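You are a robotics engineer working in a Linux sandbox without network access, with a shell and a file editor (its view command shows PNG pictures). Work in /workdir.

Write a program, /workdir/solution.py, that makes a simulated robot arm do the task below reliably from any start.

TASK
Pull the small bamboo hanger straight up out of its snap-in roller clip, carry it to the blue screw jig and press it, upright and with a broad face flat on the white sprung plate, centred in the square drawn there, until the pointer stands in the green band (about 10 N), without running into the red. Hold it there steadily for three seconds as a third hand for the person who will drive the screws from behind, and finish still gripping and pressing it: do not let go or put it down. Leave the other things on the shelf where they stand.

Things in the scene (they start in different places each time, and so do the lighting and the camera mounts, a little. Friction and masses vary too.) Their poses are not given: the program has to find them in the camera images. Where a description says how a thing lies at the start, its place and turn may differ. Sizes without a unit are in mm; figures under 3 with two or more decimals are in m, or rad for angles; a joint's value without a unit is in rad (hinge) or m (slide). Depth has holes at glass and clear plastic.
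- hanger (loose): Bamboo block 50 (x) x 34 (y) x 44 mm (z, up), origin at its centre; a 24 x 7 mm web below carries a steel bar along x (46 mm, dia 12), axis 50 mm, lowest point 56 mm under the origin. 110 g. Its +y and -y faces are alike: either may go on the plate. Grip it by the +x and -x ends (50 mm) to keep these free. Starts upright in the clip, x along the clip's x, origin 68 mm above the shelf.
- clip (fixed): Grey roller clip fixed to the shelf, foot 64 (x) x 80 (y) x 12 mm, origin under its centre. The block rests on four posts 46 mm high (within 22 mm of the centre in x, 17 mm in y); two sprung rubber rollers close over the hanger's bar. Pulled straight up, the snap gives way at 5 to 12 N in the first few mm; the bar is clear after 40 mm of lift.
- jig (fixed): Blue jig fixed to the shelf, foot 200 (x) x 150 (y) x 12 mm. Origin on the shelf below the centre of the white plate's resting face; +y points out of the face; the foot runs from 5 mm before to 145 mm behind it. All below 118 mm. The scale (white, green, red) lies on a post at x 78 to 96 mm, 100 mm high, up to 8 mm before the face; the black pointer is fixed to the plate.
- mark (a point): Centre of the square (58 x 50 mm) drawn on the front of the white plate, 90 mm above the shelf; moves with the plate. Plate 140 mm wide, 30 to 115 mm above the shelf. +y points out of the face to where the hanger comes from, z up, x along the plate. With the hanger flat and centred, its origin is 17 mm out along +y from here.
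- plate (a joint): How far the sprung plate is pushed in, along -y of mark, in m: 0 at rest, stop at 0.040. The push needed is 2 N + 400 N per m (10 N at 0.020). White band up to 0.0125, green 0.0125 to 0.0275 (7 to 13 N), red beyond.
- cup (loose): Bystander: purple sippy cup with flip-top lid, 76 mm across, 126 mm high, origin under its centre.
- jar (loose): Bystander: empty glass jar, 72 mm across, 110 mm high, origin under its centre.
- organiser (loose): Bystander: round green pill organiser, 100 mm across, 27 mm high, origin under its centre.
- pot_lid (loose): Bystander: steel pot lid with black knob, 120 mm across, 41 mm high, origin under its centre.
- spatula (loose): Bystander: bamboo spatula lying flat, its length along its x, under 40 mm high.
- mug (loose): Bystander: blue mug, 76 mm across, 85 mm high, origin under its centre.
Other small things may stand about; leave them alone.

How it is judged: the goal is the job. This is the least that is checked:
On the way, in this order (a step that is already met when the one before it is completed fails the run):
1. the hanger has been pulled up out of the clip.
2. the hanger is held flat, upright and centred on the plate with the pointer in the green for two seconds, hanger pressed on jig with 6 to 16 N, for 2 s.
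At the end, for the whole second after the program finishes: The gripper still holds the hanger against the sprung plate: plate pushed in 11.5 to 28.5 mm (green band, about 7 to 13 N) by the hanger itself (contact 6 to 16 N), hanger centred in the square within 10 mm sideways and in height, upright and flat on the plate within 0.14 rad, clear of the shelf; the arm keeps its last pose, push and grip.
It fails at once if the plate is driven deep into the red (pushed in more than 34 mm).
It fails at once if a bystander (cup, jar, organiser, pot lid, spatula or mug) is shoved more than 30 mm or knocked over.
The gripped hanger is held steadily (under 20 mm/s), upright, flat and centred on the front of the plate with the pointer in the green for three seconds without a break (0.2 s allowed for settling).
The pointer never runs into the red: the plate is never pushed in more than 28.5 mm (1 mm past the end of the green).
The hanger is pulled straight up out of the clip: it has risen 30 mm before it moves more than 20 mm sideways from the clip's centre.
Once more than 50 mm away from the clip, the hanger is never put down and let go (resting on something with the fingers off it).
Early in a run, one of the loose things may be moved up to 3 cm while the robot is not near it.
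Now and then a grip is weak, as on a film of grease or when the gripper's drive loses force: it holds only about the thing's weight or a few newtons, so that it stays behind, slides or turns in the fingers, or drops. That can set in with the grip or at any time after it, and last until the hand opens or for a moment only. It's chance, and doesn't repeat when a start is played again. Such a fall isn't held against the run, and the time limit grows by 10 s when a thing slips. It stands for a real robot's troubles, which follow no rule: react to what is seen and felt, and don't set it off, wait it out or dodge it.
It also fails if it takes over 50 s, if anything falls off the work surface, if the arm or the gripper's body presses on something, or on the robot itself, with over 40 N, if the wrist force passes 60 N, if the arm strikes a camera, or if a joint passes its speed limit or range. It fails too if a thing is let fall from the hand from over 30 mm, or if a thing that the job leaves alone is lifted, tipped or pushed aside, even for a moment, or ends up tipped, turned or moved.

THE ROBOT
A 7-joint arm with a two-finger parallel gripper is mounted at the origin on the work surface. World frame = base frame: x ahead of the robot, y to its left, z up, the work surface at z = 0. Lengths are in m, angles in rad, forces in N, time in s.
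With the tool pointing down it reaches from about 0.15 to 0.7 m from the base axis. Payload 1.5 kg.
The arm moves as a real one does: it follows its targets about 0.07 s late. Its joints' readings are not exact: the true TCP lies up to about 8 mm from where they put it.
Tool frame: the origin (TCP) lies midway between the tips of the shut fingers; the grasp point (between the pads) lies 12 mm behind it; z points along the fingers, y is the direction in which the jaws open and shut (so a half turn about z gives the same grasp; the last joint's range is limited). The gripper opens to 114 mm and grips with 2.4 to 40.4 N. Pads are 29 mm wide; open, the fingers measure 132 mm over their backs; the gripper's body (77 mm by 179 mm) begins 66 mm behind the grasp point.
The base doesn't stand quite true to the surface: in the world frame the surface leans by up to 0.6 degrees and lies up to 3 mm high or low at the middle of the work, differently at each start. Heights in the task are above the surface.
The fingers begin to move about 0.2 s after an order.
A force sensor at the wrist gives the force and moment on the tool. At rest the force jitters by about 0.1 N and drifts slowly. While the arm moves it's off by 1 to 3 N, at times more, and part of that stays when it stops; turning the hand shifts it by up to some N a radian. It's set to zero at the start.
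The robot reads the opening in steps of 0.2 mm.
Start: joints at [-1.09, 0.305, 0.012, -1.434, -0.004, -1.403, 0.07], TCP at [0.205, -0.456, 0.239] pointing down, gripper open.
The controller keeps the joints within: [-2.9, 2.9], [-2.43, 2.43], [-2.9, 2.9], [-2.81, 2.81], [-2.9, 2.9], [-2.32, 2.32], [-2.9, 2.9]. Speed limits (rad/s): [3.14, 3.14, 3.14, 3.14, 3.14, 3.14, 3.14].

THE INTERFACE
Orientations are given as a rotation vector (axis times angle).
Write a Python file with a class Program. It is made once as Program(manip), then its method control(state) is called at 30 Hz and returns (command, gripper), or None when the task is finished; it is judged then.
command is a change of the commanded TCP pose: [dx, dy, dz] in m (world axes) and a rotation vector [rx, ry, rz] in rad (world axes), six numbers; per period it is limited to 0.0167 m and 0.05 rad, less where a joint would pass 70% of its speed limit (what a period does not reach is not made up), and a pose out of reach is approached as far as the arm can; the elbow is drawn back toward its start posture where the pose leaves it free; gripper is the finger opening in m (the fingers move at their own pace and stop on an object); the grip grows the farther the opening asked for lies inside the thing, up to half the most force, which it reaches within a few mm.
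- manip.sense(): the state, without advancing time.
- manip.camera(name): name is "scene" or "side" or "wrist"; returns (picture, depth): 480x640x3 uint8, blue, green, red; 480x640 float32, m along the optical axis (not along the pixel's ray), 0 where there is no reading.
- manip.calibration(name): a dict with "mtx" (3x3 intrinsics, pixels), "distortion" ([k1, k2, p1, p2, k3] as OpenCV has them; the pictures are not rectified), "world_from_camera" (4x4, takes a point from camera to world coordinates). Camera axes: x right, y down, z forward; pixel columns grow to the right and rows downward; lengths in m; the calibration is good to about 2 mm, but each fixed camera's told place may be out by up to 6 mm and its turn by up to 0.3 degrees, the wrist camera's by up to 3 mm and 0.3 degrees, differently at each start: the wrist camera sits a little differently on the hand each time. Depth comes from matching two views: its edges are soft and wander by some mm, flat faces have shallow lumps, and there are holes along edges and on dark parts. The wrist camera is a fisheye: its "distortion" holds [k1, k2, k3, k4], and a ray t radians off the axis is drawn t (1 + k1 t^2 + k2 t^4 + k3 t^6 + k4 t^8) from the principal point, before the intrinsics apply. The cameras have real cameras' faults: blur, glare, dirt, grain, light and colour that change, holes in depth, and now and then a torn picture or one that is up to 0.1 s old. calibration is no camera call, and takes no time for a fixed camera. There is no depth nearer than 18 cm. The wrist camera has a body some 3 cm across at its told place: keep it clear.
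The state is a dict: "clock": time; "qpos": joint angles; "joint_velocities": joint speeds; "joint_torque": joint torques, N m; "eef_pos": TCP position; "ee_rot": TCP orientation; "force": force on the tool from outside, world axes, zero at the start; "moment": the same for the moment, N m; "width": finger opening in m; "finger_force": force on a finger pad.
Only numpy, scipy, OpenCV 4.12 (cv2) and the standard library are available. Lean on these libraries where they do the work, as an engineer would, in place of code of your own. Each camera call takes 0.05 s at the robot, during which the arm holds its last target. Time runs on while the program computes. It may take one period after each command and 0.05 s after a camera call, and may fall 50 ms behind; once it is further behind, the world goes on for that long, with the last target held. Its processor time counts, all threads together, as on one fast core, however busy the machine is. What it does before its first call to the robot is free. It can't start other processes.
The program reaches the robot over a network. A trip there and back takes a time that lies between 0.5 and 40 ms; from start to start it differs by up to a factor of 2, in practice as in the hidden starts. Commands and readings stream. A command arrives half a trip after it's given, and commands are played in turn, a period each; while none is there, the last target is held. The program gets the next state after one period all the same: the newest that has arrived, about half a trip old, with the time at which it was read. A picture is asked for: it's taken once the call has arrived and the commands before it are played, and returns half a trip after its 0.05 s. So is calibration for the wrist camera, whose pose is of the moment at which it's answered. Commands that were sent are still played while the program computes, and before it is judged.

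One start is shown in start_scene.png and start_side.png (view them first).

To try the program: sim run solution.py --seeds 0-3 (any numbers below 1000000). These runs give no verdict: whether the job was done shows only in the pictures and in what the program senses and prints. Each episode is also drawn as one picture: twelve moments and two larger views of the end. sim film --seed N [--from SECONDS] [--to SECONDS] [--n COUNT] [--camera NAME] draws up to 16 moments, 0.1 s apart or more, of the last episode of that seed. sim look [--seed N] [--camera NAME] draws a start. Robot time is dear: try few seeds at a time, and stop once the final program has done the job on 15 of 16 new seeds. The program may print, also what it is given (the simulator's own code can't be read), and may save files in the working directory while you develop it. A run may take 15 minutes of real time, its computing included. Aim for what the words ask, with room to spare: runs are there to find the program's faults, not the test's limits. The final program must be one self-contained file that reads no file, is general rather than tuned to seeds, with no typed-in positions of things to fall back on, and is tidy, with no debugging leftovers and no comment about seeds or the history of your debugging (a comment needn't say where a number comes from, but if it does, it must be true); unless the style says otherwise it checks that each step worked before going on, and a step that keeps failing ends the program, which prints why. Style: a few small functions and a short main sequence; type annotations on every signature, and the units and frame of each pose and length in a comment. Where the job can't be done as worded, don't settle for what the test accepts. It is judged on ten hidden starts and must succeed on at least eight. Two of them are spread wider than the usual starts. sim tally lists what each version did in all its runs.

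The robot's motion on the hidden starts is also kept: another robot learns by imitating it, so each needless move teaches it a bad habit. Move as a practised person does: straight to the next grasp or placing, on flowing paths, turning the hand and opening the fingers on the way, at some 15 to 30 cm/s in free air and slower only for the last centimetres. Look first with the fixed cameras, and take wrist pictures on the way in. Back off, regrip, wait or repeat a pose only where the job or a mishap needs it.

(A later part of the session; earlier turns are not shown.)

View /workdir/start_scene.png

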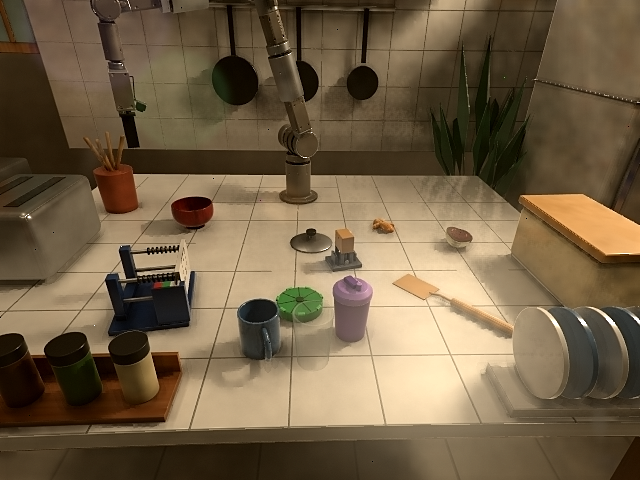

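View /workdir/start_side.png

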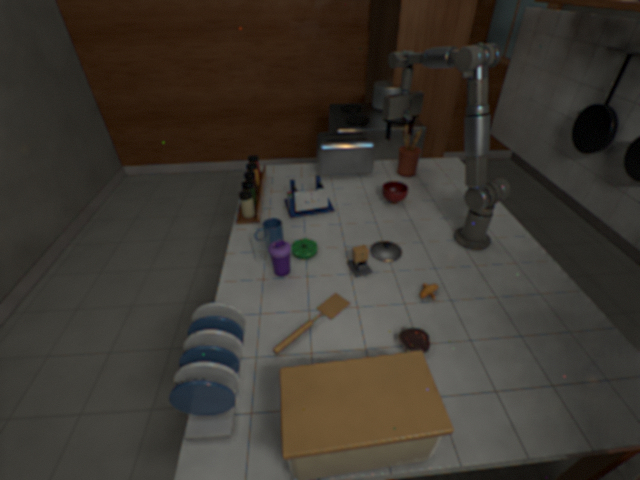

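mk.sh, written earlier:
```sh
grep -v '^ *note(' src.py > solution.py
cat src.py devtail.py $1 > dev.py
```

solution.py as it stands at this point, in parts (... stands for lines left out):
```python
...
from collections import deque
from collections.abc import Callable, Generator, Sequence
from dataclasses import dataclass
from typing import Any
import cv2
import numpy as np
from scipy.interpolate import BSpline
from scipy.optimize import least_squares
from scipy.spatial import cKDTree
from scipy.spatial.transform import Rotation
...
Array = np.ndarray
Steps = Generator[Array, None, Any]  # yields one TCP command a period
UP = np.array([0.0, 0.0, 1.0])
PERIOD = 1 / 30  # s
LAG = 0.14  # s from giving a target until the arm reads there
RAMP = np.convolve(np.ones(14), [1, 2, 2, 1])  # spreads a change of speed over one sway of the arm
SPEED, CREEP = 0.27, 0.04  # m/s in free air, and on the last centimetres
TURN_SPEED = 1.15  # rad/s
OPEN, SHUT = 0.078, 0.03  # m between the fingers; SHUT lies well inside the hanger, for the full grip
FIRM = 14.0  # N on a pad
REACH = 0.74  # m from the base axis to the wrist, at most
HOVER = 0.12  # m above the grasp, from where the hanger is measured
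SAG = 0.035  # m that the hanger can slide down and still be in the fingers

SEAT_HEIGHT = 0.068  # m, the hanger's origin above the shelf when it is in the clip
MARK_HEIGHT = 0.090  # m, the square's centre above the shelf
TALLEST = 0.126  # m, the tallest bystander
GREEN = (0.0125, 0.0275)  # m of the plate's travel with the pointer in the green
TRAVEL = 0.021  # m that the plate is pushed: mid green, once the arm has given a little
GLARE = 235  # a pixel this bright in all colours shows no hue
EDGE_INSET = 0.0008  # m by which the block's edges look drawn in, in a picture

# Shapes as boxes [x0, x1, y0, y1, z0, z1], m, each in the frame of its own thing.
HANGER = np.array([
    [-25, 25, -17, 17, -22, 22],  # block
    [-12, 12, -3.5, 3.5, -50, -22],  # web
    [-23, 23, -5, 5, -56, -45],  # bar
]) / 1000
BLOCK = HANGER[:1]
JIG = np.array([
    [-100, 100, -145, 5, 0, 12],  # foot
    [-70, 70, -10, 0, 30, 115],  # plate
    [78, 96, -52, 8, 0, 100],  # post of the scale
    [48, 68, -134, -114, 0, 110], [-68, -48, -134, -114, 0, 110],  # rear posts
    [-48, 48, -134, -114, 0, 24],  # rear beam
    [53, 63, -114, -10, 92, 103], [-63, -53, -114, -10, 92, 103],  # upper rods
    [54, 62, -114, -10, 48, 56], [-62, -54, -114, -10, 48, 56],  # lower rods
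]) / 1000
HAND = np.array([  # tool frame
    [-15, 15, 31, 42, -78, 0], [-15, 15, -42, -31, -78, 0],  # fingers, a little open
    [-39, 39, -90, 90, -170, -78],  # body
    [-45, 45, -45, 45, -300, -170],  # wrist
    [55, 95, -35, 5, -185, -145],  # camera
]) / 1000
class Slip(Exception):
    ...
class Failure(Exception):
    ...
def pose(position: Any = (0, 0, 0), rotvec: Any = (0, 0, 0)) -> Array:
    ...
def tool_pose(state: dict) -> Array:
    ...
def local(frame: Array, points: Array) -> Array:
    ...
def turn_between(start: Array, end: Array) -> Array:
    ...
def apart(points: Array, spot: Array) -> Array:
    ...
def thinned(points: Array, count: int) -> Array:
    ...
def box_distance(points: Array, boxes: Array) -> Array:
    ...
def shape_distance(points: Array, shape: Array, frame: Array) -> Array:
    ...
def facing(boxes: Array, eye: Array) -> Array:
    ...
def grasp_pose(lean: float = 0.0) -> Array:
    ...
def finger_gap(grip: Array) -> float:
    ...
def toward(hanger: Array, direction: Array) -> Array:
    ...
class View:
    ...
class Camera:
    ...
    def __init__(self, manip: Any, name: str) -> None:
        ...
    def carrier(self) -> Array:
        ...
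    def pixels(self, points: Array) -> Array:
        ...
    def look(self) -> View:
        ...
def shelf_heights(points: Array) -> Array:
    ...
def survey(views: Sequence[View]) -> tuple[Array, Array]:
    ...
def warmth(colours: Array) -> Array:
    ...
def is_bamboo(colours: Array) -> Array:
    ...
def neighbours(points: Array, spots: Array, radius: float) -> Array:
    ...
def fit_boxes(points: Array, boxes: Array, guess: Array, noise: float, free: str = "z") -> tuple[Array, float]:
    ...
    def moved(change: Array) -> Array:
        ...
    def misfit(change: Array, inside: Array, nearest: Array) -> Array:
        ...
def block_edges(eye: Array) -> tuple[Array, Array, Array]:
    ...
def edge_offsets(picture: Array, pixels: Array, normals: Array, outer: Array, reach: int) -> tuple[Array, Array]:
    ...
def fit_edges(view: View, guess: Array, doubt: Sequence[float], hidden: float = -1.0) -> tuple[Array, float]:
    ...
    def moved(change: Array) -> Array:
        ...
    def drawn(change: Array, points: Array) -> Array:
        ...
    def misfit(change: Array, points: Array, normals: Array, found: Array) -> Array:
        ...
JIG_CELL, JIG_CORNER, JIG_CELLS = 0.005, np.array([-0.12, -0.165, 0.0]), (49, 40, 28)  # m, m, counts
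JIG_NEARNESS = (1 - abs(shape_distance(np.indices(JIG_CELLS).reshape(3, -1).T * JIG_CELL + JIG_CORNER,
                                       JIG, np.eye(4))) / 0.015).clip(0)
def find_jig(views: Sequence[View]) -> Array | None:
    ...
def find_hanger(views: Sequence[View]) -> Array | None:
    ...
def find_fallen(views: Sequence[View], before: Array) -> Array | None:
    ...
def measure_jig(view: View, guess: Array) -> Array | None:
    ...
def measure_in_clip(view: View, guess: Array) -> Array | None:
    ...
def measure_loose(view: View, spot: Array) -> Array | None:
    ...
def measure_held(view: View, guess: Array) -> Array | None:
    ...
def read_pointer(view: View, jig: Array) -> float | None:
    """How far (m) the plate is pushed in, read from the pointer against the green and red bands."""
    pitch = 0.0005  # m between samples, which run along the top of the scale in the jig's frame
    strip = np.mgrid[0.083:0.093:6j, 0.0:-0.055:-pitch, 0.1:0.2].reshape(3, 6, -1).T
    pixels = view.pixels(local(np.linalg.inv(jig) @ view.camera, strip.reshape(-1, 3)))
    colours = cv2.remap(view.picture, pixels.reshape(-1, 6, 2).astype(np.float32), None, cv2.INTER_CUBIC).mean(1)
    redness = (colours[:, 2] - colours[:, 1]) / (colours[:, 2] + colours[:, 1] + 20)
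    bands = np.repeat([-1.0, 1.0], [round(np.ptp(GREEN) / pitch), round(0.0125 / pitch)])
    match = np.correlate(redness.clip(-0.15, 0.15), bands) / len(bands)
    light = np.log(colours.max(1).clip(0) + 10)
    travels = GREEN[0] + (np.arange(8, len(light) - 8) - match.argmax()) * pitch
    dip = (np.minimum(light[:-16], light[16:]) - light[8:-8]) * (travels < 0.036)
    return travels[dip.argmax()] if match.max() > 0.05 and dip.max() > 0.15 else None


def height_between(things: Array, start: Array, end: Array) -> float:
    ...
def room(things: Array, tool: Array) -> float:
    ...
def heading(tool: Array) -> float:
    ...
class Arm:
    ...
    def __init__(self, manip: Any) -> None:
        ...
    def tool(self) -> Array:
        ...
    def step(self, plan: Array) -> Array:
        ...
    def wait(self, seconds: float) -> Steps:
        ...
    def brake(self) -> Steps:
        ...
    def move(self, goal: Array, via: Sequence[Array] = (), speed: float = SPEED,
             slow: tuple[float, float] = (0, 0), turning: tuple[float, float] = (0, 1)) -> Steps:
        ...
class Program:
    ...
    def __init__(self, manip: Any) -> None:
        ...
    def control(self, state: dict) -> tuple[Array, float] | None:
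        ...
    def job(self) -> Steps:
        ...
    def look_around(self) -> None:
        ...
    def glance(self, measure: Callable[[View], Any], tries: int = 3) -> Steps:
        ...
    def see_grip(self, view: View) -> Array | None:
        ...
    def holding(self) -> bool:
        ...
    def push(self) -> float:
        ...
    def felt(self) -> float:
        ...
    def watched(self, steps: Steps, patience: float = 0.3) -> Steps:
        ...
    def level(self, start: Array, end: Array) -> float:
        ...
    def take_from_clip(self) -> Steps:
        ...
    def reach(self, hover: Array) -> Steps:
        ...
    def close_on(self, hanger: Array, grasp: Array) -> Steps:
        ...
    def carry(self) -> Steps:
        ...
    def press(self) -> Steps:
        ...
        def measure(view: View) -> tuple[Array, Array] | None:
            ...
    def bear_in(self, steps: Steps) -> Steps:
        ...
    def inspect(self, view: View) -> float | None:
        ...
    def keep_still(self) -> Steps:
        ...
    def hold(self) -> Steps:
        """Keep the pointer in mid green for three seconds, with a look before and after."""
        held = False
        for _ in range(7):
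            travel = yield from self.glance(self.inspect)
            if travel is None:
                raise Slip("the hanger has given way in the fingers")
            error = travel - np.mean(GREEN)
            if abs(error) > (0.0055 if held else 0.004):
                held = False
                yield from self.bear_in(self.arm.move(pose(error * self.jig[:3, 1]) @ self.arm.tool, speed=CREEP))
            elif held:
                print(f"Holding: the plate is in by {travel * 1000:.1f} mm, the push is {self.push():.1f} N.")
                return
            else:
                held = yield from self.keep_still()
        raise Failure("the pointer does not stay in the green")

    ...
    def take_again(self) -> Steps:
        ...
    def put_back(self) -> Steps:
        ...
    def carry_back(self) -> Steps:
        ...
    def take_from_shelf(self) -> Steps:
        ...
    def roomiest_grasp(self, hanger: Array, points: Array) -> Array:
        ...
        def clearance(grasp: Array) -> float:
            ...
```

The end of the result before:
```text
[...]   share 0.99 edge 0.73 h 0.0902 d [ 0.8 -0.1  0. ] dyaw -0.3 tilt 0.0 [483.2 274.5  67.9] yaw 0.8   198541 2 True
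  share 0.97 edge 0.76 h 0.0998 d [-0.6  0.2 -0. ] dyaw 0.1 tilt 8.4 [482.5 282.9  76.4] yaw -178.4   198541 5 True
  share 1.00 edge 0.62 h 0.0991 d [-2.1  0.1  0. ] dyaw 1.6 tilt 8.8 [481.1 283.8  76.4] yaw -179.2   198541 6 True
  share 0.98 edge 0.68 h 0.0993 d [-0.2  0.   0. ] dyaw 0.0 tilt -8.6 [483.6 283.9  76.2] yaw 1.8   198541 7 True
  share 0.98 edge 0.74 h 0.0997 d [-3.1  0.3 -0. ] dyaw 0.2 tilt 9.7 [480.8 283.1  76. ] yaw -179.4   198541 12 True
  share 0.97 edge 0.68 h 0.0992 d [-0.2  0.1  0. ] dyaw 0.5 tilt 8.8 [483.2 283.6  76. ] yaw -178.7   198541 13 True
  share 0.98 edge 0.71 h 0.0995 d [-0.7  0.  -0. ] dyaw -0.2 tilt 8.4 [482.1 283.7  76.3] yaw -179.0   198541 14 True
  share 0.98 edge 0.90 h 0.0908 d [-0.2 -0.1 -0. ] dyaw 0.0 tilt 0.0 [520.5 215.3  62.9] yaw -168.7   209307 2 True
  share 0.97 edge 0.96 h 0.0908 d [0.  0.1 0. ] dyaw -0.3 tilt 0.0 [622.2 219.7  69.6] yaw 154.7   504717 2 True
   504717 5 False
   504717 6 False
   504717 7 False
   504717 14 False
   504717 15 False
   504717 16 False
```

```bash
cd /workdir; sh mk.sh e2.py; sim run dev.py --seeds 23-25 | grep -v -e drawn -e find_ -e measure_jig -e pointer.m -e EMU.f -e carry.top| cut -c1-200
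```

```text
seed 23: ran (31.17 s, 0.58 s of it while the program computed)
  peaks (forces smoothed over 0.04 s; joint_speed as a share of its limit): {'wrist_N': 10.72, 'joint_speed': 0.3}
  printed:
    0.19 coarse jig=[ 595.3 -113.1   -0. ] r[ 0.   0.  -6.5] hanger=[619.8 213.1  67.5] r[  0.    0.  -25.4]
    4.28 seated share=0.9448 edge=0.9804 height=0.0907 rough=[621.4 220.2  69.8] r[  0.    0.  155.3] d=[-1.1  0.2  0. ] r[ 0.   0.  -0.7]
    4.28 hanger hanger=[622.3 219.6  69.8] r[ -0.   -0.  -25.3]
    5.90 gripped grip=[  5.6   0.  -16.6] r[-180.   -0.  -90.] w=0.0499
    Starting over: the grip has lost its force.
    7.53 seated share=0.9745 edge=1.0 height=0.0906 rough=[621.4 221.6  69.6] r[  0.    0.  155.2] d=[ 0.4  0.1 -0. ] r[ 0.   0.  -0.3]
    7.53 hanger hanger=[621.  221.7  69.6] r[ -0.   -0.  -25.1]
    9.15 gripped grip=[  5.5   0.  -18.5] r[-1.799e+02  1.000e-01 -9.000e+01] w=0.0499
    Starting over: EMU.
    13.58 held? share=0.9412 d=[ 0.3 -1.2  0.3] r[-0.7  0.   0.4]
    13.58 putback grip=[  6.7  -0.3 -18.9] r[ 1.794e+02  1.000e-01 -9.030e+01]
    18.60 seated? dz=-0.0007 f=1.3226
    20.00 seated share=0.9507 edge=0.9608 height=0.1025 rough=[620.5 220.2  81.8] r[ 2.000e-01 -1.000e-01  1.541e+02] d=[-1.7  0.7  0. ] r[-0.   0.   0.7]
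    20.00 hanger hanger=[621.7 218.8  81.8] r[ -0.2   0.1 -25.3]
    21.55 gripped grip=[  5.8   0.  -18.8] r[-179.9    0.   -90. ] w=0.0501
    23.82 held? share=0.7451 d=[ 0.4  1.6 -3. ] r[-0.6 -0.  -0. ]
    23.82 gate jig=[ 599.8 -107.6    2.6] r[ 0.   0.  -6.2] seen=[  4.2  -0.4 -15.8] r[ 1.795e+02  1.000e-01 -9.000e+01] gap=0.0065
    26.63 pressed push=10.3311 zero=-0.1689 err=[0.0185 0.0004 0.0003]
    26.70 inhold share=0.7059 d=[ 0.2 -0.1 -0. ] r[-0.  -0.   0.4] geo=0.019
    26.70 travel travel=0.0205 push=10.3123
    29.77 inhold share=0.8235 d=[ 0.2  0.1 -0. ] r[-0.  -0.   0.3] geo=0.019
    29.77 travel travel=0.0205 push=10.2847
    Holding: the plate is in by 20.5 mm, the push is 10.3 N.
    data/run_17992190483216.pkl
seed 24: ran (36.78 s, 0.96 s of it while the program computed)
  peaks (forces smoothed over 0.04 s; joint_speed as a share of its limit): {'wrist_N': 11.15, 'joint_speed': 0.54}
  printed:
    0.02 coarse jig=[ 584.1 -210.5    0. ] r[ 0.   0.  -3.9] hanger=[489.4 271.3  67.2] r[ 0.   0.  -0.6]
    4.12 seated share=0.9689 edge=0.9216 height=0.0901 rough=[483.5 274.6  67.9] r[   0.     0.  -178.7] d=[-0.4  0.4 -0. ] r[ 0.   0.  -0.7]
    4.12 hanger hanger=[483.9 274.3  67.9] r[-0.  -0.   0.6]
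    5.80 gripped grip=[  6.5   0.  -17.3] r[ 1.799e+02  1.000e-01 -8.980e+01] w=0.0499
    Starting over: EMU.
    11.27 held? share=0.7451 d=[3.2 0.2 0.5] r[-0.8  0.   0.1]
    11.27 putback grip=[  6.3  -3.2 -17.8] r[179.1   0.  -89.9]
    16.28 seated? dz=-0.0004 f=1.7831
    18.47 fallen spot=[0.5023 0.2228 0.0497]
    19.37 loose edge=0.8542 share=0.7631 all=[[0.83 0.88 0.85 0.88 0.38 0.38 0.52 0.52 0.77 0.75 0.77 0.79]
     [0.76 0.75 0.76 0.75 0.43 0.43 0.24 0.24 0.53 0.51 0.5  0.5 ]] hanger=[484.8 225.1  38.5] r[93.6 -0.3  1.7]
    19.37 lean tipped=1.6331 grasp=[  0.    1.4 -11.6] r[180.  -46.8 -90. ] room=0.015
    22.54 gripped grip=[ 9.6  0.  -6.4] r[-1.334e+02  1.000e-01 -9.000e+01] w=0.0499
    26.07 held? share=0.8235 d=[3.2 0.8 3.8] r[-0.7  0.  -0.6]
    26.07 gate jig=[ 584.2 -210.3   -2.5] r[ 0.   0.  -3.6] seen=[11.8 -3.2 -9.6] r[-134.1   -0.4  -89.7] gap=0.0082
    28.26 pressed push=10.3277 zero=0.558 err=[ 0.0128 -0.0011  0.0139]
    28.32 inhold share=0.7632 d=[ 0.2  0.6 -0. ] r[0.  0.  0.6] geo=0.0192
    28.32 travel travel=0.023 push=10.4025
    31.41 inhold share=0.6842 d=[ 0.1  0.5 -0. ] r[0.  0.  0.5] geo=0.0206
    31.41 travel travel=0.026 push=10.821
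    32.23 inhold share=0.7632 d=[ 0.1  0.4 -0. ] r[ 0.  -0.   0.4] geo=0.0161
    32.23 travel travel=0.02 push=8.7839
    35.31 inhold share=0.7895 d=[ 0.1  0.4 -0. ] r[0.  0.  0.7] geo=0.0161
    35.31 travel travel=0.02 push=8.81
    Holding: the plate is in by 20.0 mm, the push is 8.8 N.
    data/run_17992190427154.pkl
seed 25: ran (26.78 s, 0.5 s of it while the program computed)
  peaks (forces smoothed over 0.04 s; joint_speed as a share of its limit): {'wrist_N': 10.49, 'joint_speed': 0.3}
  printed:
    0.23 coarse jig=[ 422.4 -280.2    0.7] r[ 0.   0.  18.3] hanger=[470.2 103.5  67.1] r[ 0.   0.  -5.4]
    3.56 seated share=0.9806 edge=0.549 height=0.0905 rough=[468.4 107.3  67.9] r[  0.   0. 172.] d=[-1.9 -0.1  0. ] r[ 0.  -0.   2.6]
    3.56 hanger hanger=[470.4 107.1  67.9] r[-0.   0.  -5.4]
    5.21 gripped grip=[  4.6   0.  -17.4] r[-179.8    0.2  -90. ] w=0.0506
    Starting over: EMU.
    9.78 held? share=0.7843 d=[ 2.8  0.9 -0.1] r[-2.1  0.  -3.5]
    9.78 putback grip=[  3.7  -2.8 -17.3] r[178.1   0.2 -86.5]
    14.72 seated? dz=-0.0001 f=3.1069
    16.12 seated share=0.9603 edge=0.6863 height=0.0906 rough=[469.8 107.8  67.7] r[  0.    0.  175.1] d=[-0.2 -0.6  0. ] r[ 0.  -0.   1.7]
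    16.12 hanger hanger=[470.1 108.4  67.7] r[-0.   0.  -3.1]
    17.74 gripped grip=[  6.7   0.  -16.7] r[ 1.799e+02  1.000e-01 -9.000e+01] w=0.0508
    20.11 held? share=0.902 d=[ 2.6 -0.7  0.7] r[-0.4  0.2 -3.2]
    20.11 gate jig=[ 430.8 -274.4    0.6] r[ 0.  0. 20.] seen=[  7.5  -2.6 -17.5] r[179.5  -0.2 -86.9] gap=0.0096
    22.23 pressed push=9.301 zero=0.2704 err=[0.0191 0.0002 0.0005]
    22.29 inhold share=0.8824 d=[ 0.4  0.2 -0. ] r[-0.  -0.  -0.3] geo=0.0197
    22.29 travel travel=0.019 push=9.4973
    25.38 inhold share=0.9412 d=[ 0.2  0.2 -0. ] r[-0.  -0.  -0.2] geo=0.0215
    25.38 travel travel=0.021 push=10.3109
    Holding: the plate is in by 21.0 mm, the push is 10.3 N.
    data/run_17992190323987.pkl
3 run
```

```bash
cd /workdir; python3 - <<'E'
s=open('src.py').read()
s=s.replace('''    return travels[dip.argmax()] if match.max() > 0.05 and dip.max() > 0.15 else None
''','''    if match.max() < 0.05 or dip.max() < 0.15:
        return None
    sight = strip[dip.argmax() + 8, 3] - local(jig, view.camera[:3, 3])
    return travels[dip.argmax()] - 0.003 * sight[1] / sight[2]  # the pointer rides about 3 mm above the scale
''')
s=s.replace("TRAVEL = 0.021  # m that the plate is pushed: mid green, once the arm has given a little\n","TRAVEL = np.mean(GREEN)  # m, aimed for\n")
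s=s.replace("error = travel - np.mean(GREEN)","error = travel - TRAVEL")
open('src.py','w').write(s)
E
sh mk.sh; sim run dev.py --seeds 100-111 > r1.txt; grep -v -e drawn -e pointer.m -e carry.top -e ' hanger hanger' -e printed r1.txt | cut -c1-150
```

```text
seed 100: ran (16.01 s, 0.44 s of it while the program computed)
  peaks (forces smoothed over 0.04 s; joint_speed as a share of its limit): {'wrist_N': 9.79, 'joint_speed': 0.33}
    0.07 find_jig share=0.6933
    0.07 find_hanger score=163
    0.07 coarse jig=[ 5.185e+02 -3.040e+02  1.000e-01] r[  0.   0. -10.] hanger=[534.8 299.9  67.7] r[  0.    0.  -30.3]
    4.28 seated share=0.9934 edge=0.8431 height=0.0907 rough=[527.7 306.3  65.6] r[  0.    0.  150.4] d=[-0.  -0.4  0. ] r[ 0.  -0.   1.1]
    5.94 gripped grip=[  4.6   0.  -17.4] r[-179.8   -0.   -90. ] w=0.0503
    9.14 measure_jig share=0.9817 n=438
    9.14 held? share=0.902 d=[0.8 0.5 0.6] r[-1.8  0.  -1.8]
    9.14 gate jig=[ 517.6 -300.1   -2.9] r[ 0.  0. -9.] seen=[  4.1  -0.8 -18. ] r[178.4  -0.  -88.2] gap=0.0059
    11.46 pressed push=9.3535 zero=0.2428 err=[ 0.0181 -0.0001 -0.0003]
    11.53 inhold share=0.8824 d=[-0.   0.2 -0. ] r[-0.  -0.  -0.4] geo=0.0186
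    11.53 travel travel=0.0192 push=9.6133
    14.61 inhold share=0.8824 d=[-0.   0.2 -0. ] r[-0.  -0.  -0.4] geo=0.0188
    14.61 travel travel=0.0192 push=9.5801
    Holding: the plate is in by 19.2 mm, the push is 9.6 N.
    data/run_17992191217004.pkl
seed 101: ran (14.26 s, 0.33 s of it while the program computed)
  peaks (forces smoothed over 0.04 s; joint_speed as a share of its limit): {'wrist_N': 10.14, 'joint_speed': 0.24}
    0.07 find_jig share=0.8833
    0.07 find_hanger score=138
    0.07 coarse jig=[ 479.5 -276.1    0.6] r[0.  0.  8.1] hanger=[539.9 112.1  66.4] r[ 0.   0.  14.8]
    3.52 seated share=0.9803 edge=0.8431 height=0.0904 rough=[537.2 121.   64.2] r[   0.     0.  -174.2] d=[ 0.2 -0.1  0. ] r[0.  0.  2.3]
    5.12 gripped grip=[  9.5   0.  -16.2] r[180.   -0.  -89.6] w=0.0499
    7.49 measure_jig share=0.9909 n=438
    7.49 held? share=0.902 d=[0.7 0.6 0.7] r[-1.3 -0.1  0.4]
    7.49 gate jig=[ 480.6 -268.8   -2.9] r[0.  0.  9.4] seen=[  9.   -0.7 -16.9] r[ 1.786e+02  1.000e-01 -9.000e+01] gap=0.0108
    9.69 pressed push=9.6308 zero=0.3002 err=[ 0.0181 -0.0013 -0.0002]
    9.76 inhold share=1.0 d=[-0.1 -0.3  0. ] r[ 0.   0.  -0.4] geo=0.0185
    9.76 travel travel=0.0201 push=9.6317
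    12.82 inhold share=1.0 d=[-0.2 -0.3  0. ] r[ 0.   0.  -0.5] geo=0.0194
    12.82 travel travel=0.0221 push=9.9762
    Holding: the plate is in by 22.1 mm, the push is 10.0 N.
    data/run_17992191179534.pkl
seed 102: ran (14.72 s, 0.47 s of it while the program computed)
  peaks (forces smoothed over 0.04 s; joint_speed as a share of its limit): {'wrist_N': 9.52, 'joint_speed': 0.29}
    0.08 find_jig share=0.8667
    0.08 find_hanger score=118
    0.08 coarse jig=[ 5.394e+02 -1.764e+02  1.000e-01] r[ 0.   0.  -6.9] hanger=[411.2 222.8  67.9] r[0.  0.  7.5]
    3.77 seated share=0.9868 edge=0.7619 height=0.0906 rough=[412.2 227.9  62.5] r[  0.    0.  166.6] d=[ 0.2 -0.2 -0. ] r[ 0.  -0.   1.7]
    5.44 gripped grip=[  2.9   0.  -17.8] r[-179.8    0.2  -89.9] w=0.0503
    7.94 measure_jig share=0.9756 n=287
    7.94 held? share=0.7451 d=[ 1.2  0.8 -0.8] r[-1.8  0.1 -0.4]
    7.94 gate jig=[ 544.1 -169.    -9.7] r[ 0.   0.  -6.2] seen=[  2.1  -1.2 -17. ] r[ 1.785e+02  1.000e-01 -8.950e+01] gap=0.0039
    10.12 pressed push=9.3797 zero=0.3898 err=[ 0.0181 -0.001  -0.0004]
    10.18 inhold share=0.8824 d=[-0.4  1.1 -0. ] r[0.  0.  0.3] geo=0.0186
    10.18 travel travel=0.0173 push=9.3693
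    13.26 inhold share=0.8824 d=[-0.3  1.1 -0. ] r[0.  0.  0.3] geo=0.0186
    13.26 travel travel=0.0193 push=9.219
    Holding: the plate is in by 19.3 mm, the push is 9.2 N.
    data/run_17992191206996.pkl
seed 103: ran (14.77 s, 0.22 s of it while the program computed)
  peaks (forces smoothed over 0.04 s; joint_speed as a share of its limit): {'wrist_N': 9.69, 'joint_speed': 0.23}
    0.07 find_jig share=0.7667
    0.07 find_hanger score=160
    0.07 coarse jig=[ 625.2 -263.4    1. ] r[ 0.   0.  10.7] hanger=[508.2 181.   67.4] r[ 0.   0.  25.2]
    3.66 seated share=0.9868 edge=0.7647 height=0.0907 rough=[505.4 189.3  63.5] r[   0.     0.  -154.5] d=[-0.3  0.3  0. ] r[ 0.  -0.   1.6]
    5.28 gripped grip=[  4.5   0.  -17.3] r[-179.9   -0.2  -90.1] w=0.0499
    7.91 measure_jig share=0.9965 n=284
    7.91 held? share=0.9412 d=[-0.4  1.2 -0.4] r[-2.2  0.  -0.3]
    7.91 gate jig=[ 628.7 -258.    -6.7] r[ 0.   0.  12.1] seen=[  3.3   0.4 -16.9] r[177.9  -0.3 -89.9] gap=0.0048
    10.22 pressed push=9.2802 zero=-0.0774 err=[ 0.018  -0.0013 -0.0003]
    10.29 inhold share=1.0 d=[ 0.2 -0.4 -0. ] r[-0.  -0.   0.3] geo=0.0185
    10.29 travel travel=0.0183 push=9.4108
    13.38 inhold share=1.0 d=[ 0.1 -0.3  0. ] r[ 0. -0.  0.] geo=0.0191
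    13.38 travel travel=0.0193 push=9.831
    Holding: the plate is in by 19.3 mm, the push is 9.8 N.
    data/run_17992191202457.pkl
seed 104: ran (15.31 s, 0.27 s of it while the program computed)
  peaks (forces smoothed over 0.04 s; joint_speed as a share of its limit): {'wrist_N': 9.34, 'joint_speed': 0.33}
    0.01 find_jig share=0.8467
    0.01 find_hanger score=140
    0.01 coarse jig=[ 5.033e+02 -1.766e+02 -4.000e-01] r[0.  0.  1.6] hanger=[481.7 319.2  66.3] r[  0.    0.  -23.8]
    4.03 seated share=0.9682 edge=0.8824 height=0.0903 rough=[476.3 326.3  68.5] r[  0.    0.  155.4] d=[-2.  -0.1  0. ] r[ 0.  -0.  -0.6]
    5.69 gripped grip=[  5.1   0.  -16.5] r[-1.80e+02  1.00e-01 -8.99e+01] w=0.0501
    8.46 measure_jig share=0.9756 n=450
    8.46 held? share=0.8431 d=[ 1.6 -0.3 -0.7] r[-1.6  0.1 -0.4]
    8.46 gate jig=[ 503.8 -170.1   -3.1] r[0.  0.  2.7] seen=[  5.4  -1.6 -15.8] r[178.4  -0.  -89.5] gap=0.0072
    10.79 pressed push=9.2323 zero=0.0693 err=[ 0.018  -0.0002 -0.    ]
    10.86 inhold share=1.0 d=[-0.1  0.3  0. ] r[ 0.   0.  -0.2] geo=0.0183
    10.86 travel travel=0.0192 push=9.3528
    13.93 inhold share=1.0 d=[-0.1  0.3  0. ] r[ 0.   0.  -0.2] geo=0.0185
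    13.93 travel travel=0.0192 push=9.3652
    Holding: the plate is in by 19.2 mm, the push is 9.4 N.
    data/run_17992191476513.pkl
seed 105: ran (14.49 s, 0.22 s of it while the program computed)
  peaks (forces smoothed over 0.04 s; joint_speed as a share of its limit): {'wrist_N': 9.66, 'joint_speed': 0.29}
    0.02 find_jig share=0.71
    0.02 find_hanger score=137
    0.02 coarse jig=[ 576.3 -188.3    0.7] r[ 0.   0.  10.3] hanger=[459.7 183.6  66.7] r[0.  0.  0.7]
    3.58 seated share=0.9755 edge=0.7451 height=0.0904 rough=[456.3 188.   69.4] r[   0.     0.  -177.3] d=[-1.8  0.4  0. ] r[ 0.  -0.  -0.8]
    5.16 gripped grip=[  6.1   0.  -16.9] r[179.9  -0.3 -89.7] w=0.0501
    7.49 measure_jig share=0.9733 n=450
    7.49 held? share=0.9412 d=[-1.9  1.5 -0. ] r[-0.8  0.1 -0.4]
    7.49 gate jig=[ 5.763e+02 -1.809e+02 -1.000e-01] r[ 0.   0.  11.8] seen=[  4.5   1.9 -16.9] r[179.1  -0.4 -89.2] gap=0.0066
    9.97 pressed push=9.4092 zero=0.2284 err=[ 0.018  -0.0008 -0.    ]
    10.03 inhold share=1.0 d=[-0.2 -0.1  0. ] r[ 0.   0.  -0.1] geo=0.0183
    10.03 travel travel=0.0196 push=9.5768
    13.11 inhold share=1.0 d=[-0.2  0.   0. ] r[ 0.  0. -0.] geo=0.0184
    13.11 travel travel=0.0196 push=9.4141
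    Holding: the plate is in by 19.6 mm, the push is 9.4 N.
    data/run_17992191522810.pkl
seed 106: ran (14.85 s, 0.27 s of it while the program computed)
  peaks (forces smoothed over 0.04 s; joint_speed as a share of its limit): {'wrist_N': 9.25, 'joint_speed': 0.28}
    0.02 find_jig share=0.7733
    0.02 find_hanger score=140
    0.02 coarse jig=[ 500.2 -307.4   -0.9] r[  0.    0.  -19.9] hanger=[508.8 188.3  66.8] r[0.  0.  0.4]
    3.73 seated share=0.9355 edge=0.9216 height=0.0901 rough=[505.1 191.8  67.7] r[  0.    0.  179.2] d=[-1.2  0.2  0. ] r[0. 0. 0.]
    5.30 gripped grip=[  4.    0.  -16.7] r[-179.9   -0.   -90.1] w=0.0501
    8.10 measure_jig share=0.9772 n=439
    8.10 held? share=0.9804 d=[ 0.3  1.4 -0.2] r[0.  0.1 0.3]
    8.10 gate jig=[ 501.5 -298.6   -4.3] r[  0.    0.  -18.6] seen=[  2.6  -0.3 -16.5] r[-1.799e+02 -1.000e-01 -9.040e+01] gap=0.005
    10.32 pressed push=8.6666 zero=0.3937 err=[ 0.018  -0.0012  0.0001]
    10.38 inhold share=1.0 d=[ 0.2 -0.2 -0. ] r[-0.   0.  -0.4] geo=0.0186
    10.38 travel travel=0.0186 push=8.684
    13.46 inhold share=1.0 d=[ 0.1 -0.3 -0. ] r[-0.   0.  -0.7] geo=0.0189
    13.46 travel travel=0.0211 push=8.8261
    Holding: the plate is in by 21.1 mm, the push is 8.8 N.
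    data/run_17992191537631.pkl
seed 107: ran (13.58 s, 0.15 s of it while the program computed)
  peaks (forces smoothed over 0.04 s; joint_speed as a share of its limit): {'wrist_N': 10.14, 'joint_speed': 0.24}
    0.01 find_jig share=0.8533
    0.01 find_hanger score=148
    0.01 coarse jig=[ 4.206e+02 -1.058e+02 -4.000e-01] r[  0.    0.  -13.9] hanger=[498.8 184.5  67. ] r[ 0.   0.  19.9]
    3.57 seated share=0.9934 edge=0.8627 height=0.0906 rough=[495.6 186.   64.2] r[   0.     0.  -162.3] d=[0.3 0.4 0. ] r[ 0.  -0.   0.7]
    5.17 gripped grip=[  4.3   0.  -16.3] r[ 1.799e+02 -1.000e-01 -9.010e+01] w=0.0503
    7.13 measure_jig share=0.9577 n=449
    7.13 held? share=0.8235 d=[0.1 0.2 1.9] r[-0.7  0.1 -0.5]
    7.13 gate jig=[ 418.2 -104.9   -1.2] r[  0.    0.  -11.8] seen=[  4.1  -0.1 -18.1] r[179.2  -0.2 -89.5] gap=0.0062
    9.07 pressed push=9.9268 zero=0.4469 err=[ 0.0182 -0.0002  0.0004]
    9.13 inhold share=0.7059 d=[-0.4  0.2 -0. ] r[-0.   0.  -0.3] geo=0.0187
    9.13 travel travel=0.0212 push=10.0653
    12.21 inhold share=0.7647 d=[-0.3  0.1 -0. ] r[-0.   0.  -0.3] geo=0.0187
    12.21 travel travel=0.0212 push=9.9558
    Holding: the plate is in by 21.2 mm, the push is 10.0 N.
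    data/run_17992191561891.pkl
seed 108: ran (15.19 s, 0.49 s of it while the program computed)
  peaks (forces smoothed over 0.04 s; joint_speed as a share of its limit): {'wrist_N': 9.42, 'joint_speed': 0.32}
    0.02 find_jig share=0.82
    0.02 find_hanger score=129
    0.02 coarse jig=[ 5.296e+02 -2.493e+02  5.000e-01] r[0.  0.  2.3] hanger=[425.8 233.9  68.1] r[ 0.  0. -9.]
    3.70 seated share=0.9565 edge=0.5882 height=0.0904 rough=[424.3 232.3  66.6] r[  0.    0.  170.1] d=[-3.8  0.7  0. ] r[ 0.  -0.   1.1]
    5.47 gripped grip=[  6.5   0.  -17.7] r[-179.8    0.3  -89.7] w=0.0501
    8.21 measure_jig share=0.997 n=337
    8.21 held? share=0.9216 d=[1.  1.7 0.1] r[-1.4  0.  -1. ]
    8.21 gate jig=[ 536.7 -249.1   -4.5] r[0.  0.  3.5] seen=[  4.8  -1.  -17.8] r[178.8   0.2 -88.6] gap=0.0067
    10.49 pressed push=8.9578 zero=-0.0882 err=[ 0.0181 -0.0003 -0.0001]
    10.56 inhold share=1.0 d=[-0.1 -0.4  0. ] r[0.  0.  0.3] geo=0.0186
    10.56 travel travel=0.0192 push=9.0555
    13.64 inhold share=1.0 d=[-0.2 -0.5 -0. ] r[0.  0.  0.2] geo=0.019
    13.64 travel travel=0.0197 push=9.4053
    Holding: the plate is in by 19.7 mm, the push is 9.4 N.
    data/run_17992191819290.pkl
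seed 109: ran (14.67 s, 0.6 s of it while the program computed)
  peaks (forces smoothed over 0.04 s; joint_speed as a share of its limit): {'wrist_N': 11.37, 'joint_speed': 0.32}
    0.02 find_jig share=0.79
    0.02 find_hanger score=119
    0.02 coarse jig=[ 5.089e+02 -3.540e+01  4.000e-01] r[0.  0.  0.3] hanger=[423.3 276.7  67. ] r[ 0.   0.  -8.9]
    3.98 seated share=0.9419 edge=0.8413 height=0.0906 rough=[415.9 275.4  67. ] r[  0.    0.  168.6] d=[0.3 0.3 0. ] r[0.  0.  0.5]
    5.58 gripped grip=[  5.6   0.  -17.3] r[ 1.80e+02 -1.00e-01 -8.97e+01] w=0.0499
    7.68 measure_jig share=0.9578 n=450
    7.68 held? share=0.8235 d=[-1.9  0.2  0.9] r[-1.4 -0.   0.3]
    7.68 gate jig=[504.9 -39.2   3.1] r[0.  0.  1.7] seen=[  5.4   1.9 -18.3] r[ 1.785e+02 -1.000e-01 -9.010e+01] gap=0.0073
    10.01 pressed push=10.2066 zero=0.2185 err=[ 0.018  -0.0017 -0.001 ]
    10.07 inhold share=0.9412 d=[ 0.  -0.4 -0. ] r[-0.  -0.   0.8] geo=0.0186
    10.07 travel travel=0.0217 push=10.3582
    13.16 inhold share=0.9412 d=[ 0.1 -0.3 -0. ] r[-0.  -0.   0.7] geo=0.0201
    13.16 travel travel=0.0232 push=10.92
    Holding: the plate is in by 23.2 mm, the push is 10.9 N.
    data/run_17992191865659.pkl
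seed 110: ran (13.95 s, 0.23 s of it while the program computed)
  peaks (forces smoothed over 0.04 s; joint_speed as a share of its limit): {'wrist_N': 10.87, 'joint_speed': 0.3}
    0.02 find_jig share=0.86
    0.02 find_hanger score=121
    0.02 coarse jig=[ 379.5 -226.5   -0.4] r[  0.    0.  -11.7] hanger=[425.9 136.1  68.6] r[ 0.   0.  -2.9]
    3.39 seated share=0.9673 edge=0.6078 height=0.0904 rough=[424.4 145.4  66.9] r[0.  0.  0.8] d=[ 1.2 -0.7  0. ] r[-0.   0.   1.2]
    5.00 gripped grip=[  8.2   0.  -17.1] r[179.9   0.  -89.6] w=0.0501
    7.27 measure_jig share=0.9667 n=450
    7.27 held? share=0.8235 d=[ 0.5  1.6 -2.5] r[-1.6  0.1 -0.7]
    7.27 gate jig=[ 381.2 -225.9   -2.6] r[ 0.   0.  -9.7] seen=[  6.6  -0.5 -14.7] r[ 1.783e+02 -1.000e-01 -8.890e+01] gap=0.0084
    9.41 pressed push=10.2907 zero=0.0942 err=[0.0182 0.0003 0.0001]
    9.47 inhold share=0.8824 d=[-0.1  0.9  0. ] r[ 0.  -0.   0.5] geo=0.0187
    The pointer cannot be read; going by the force.
    9.47 travel travel=0.0209 push=10.3656
    12.56 inhold share=0.8824 d=[-0.2  0.8  0. ] r[0.  0.  0.5] geo=0.0195
    The pointer cannot be read; going by the force.
    12.56 travel travel=0.0216 push=10.653
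    Holding: the plate is in by 21.6 mm, the push is 10.7 N.
    data/run_17992191952008.pkl
seed 111: ran (14.68 s, 0.33 s of it while the program computed)
  peaks (forces smoothed over 0.04 s; joint_speed as a share of its limit): {'wrist_N': 10.03, 'joint_speed': 0.3}
    0.07 find_jig share=0.7733
    0.07 find_hanger score=145
    0.07 coarse jig=[ 4.982e+02 -1.985e+02  3.000e-01] r[ 0.   0.  11.1] hanger=[412.6 234.7  67.8] r[0.  0.  2.2]
    3.83 seated share=0.9623 edge=0.7255 height=0.0908 rough=[413.3 238.1  68. ] r[ 0.   0.  12.2] d=[-0.6 -0.5 -0. ] r[-0.   0.  -0.7]
    5.41 gripped grip=[  5.4   0.  -17.3] r[-1.799e+02  1.000e-01 -8.990e+01] w=0.0499
    7.94 measure_jig share=0.9644 n=450
    7.94 held? share=0.9216 d=[0.4 2.  0.7] r[-2.9  0.1  0.3]
    7.94 gate jig=[ 504.1 -191.7    1.4] r[ 0.   0.  11.2] seen=[  3.4  -0.4 -18. ] r[177.2  -0.  -90.2] gap=0.0046
    10.15 pressed push=9.6983 zero=-0.0742 err=[ 0.018  -0.001  -0.0003]
    10.22 inhold share=0.9412 d=[-0.1 -0.   0. ] r[0.  0.  0.4] geo=0.0185
    10.22 travel travel=0.0203 push=9.7198
    13.29 inhold share=0.8824 d=[-0.2  0.3  0. ] r[ 0.   0.  -0.7] geo=0.0196
    13.29 travel travel=0.0189 push=10.0326
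    Holding: the plate is in by 18.9 mm, the push is 10.0 N.
    data/run_17992192002161.pkl
12 run
```

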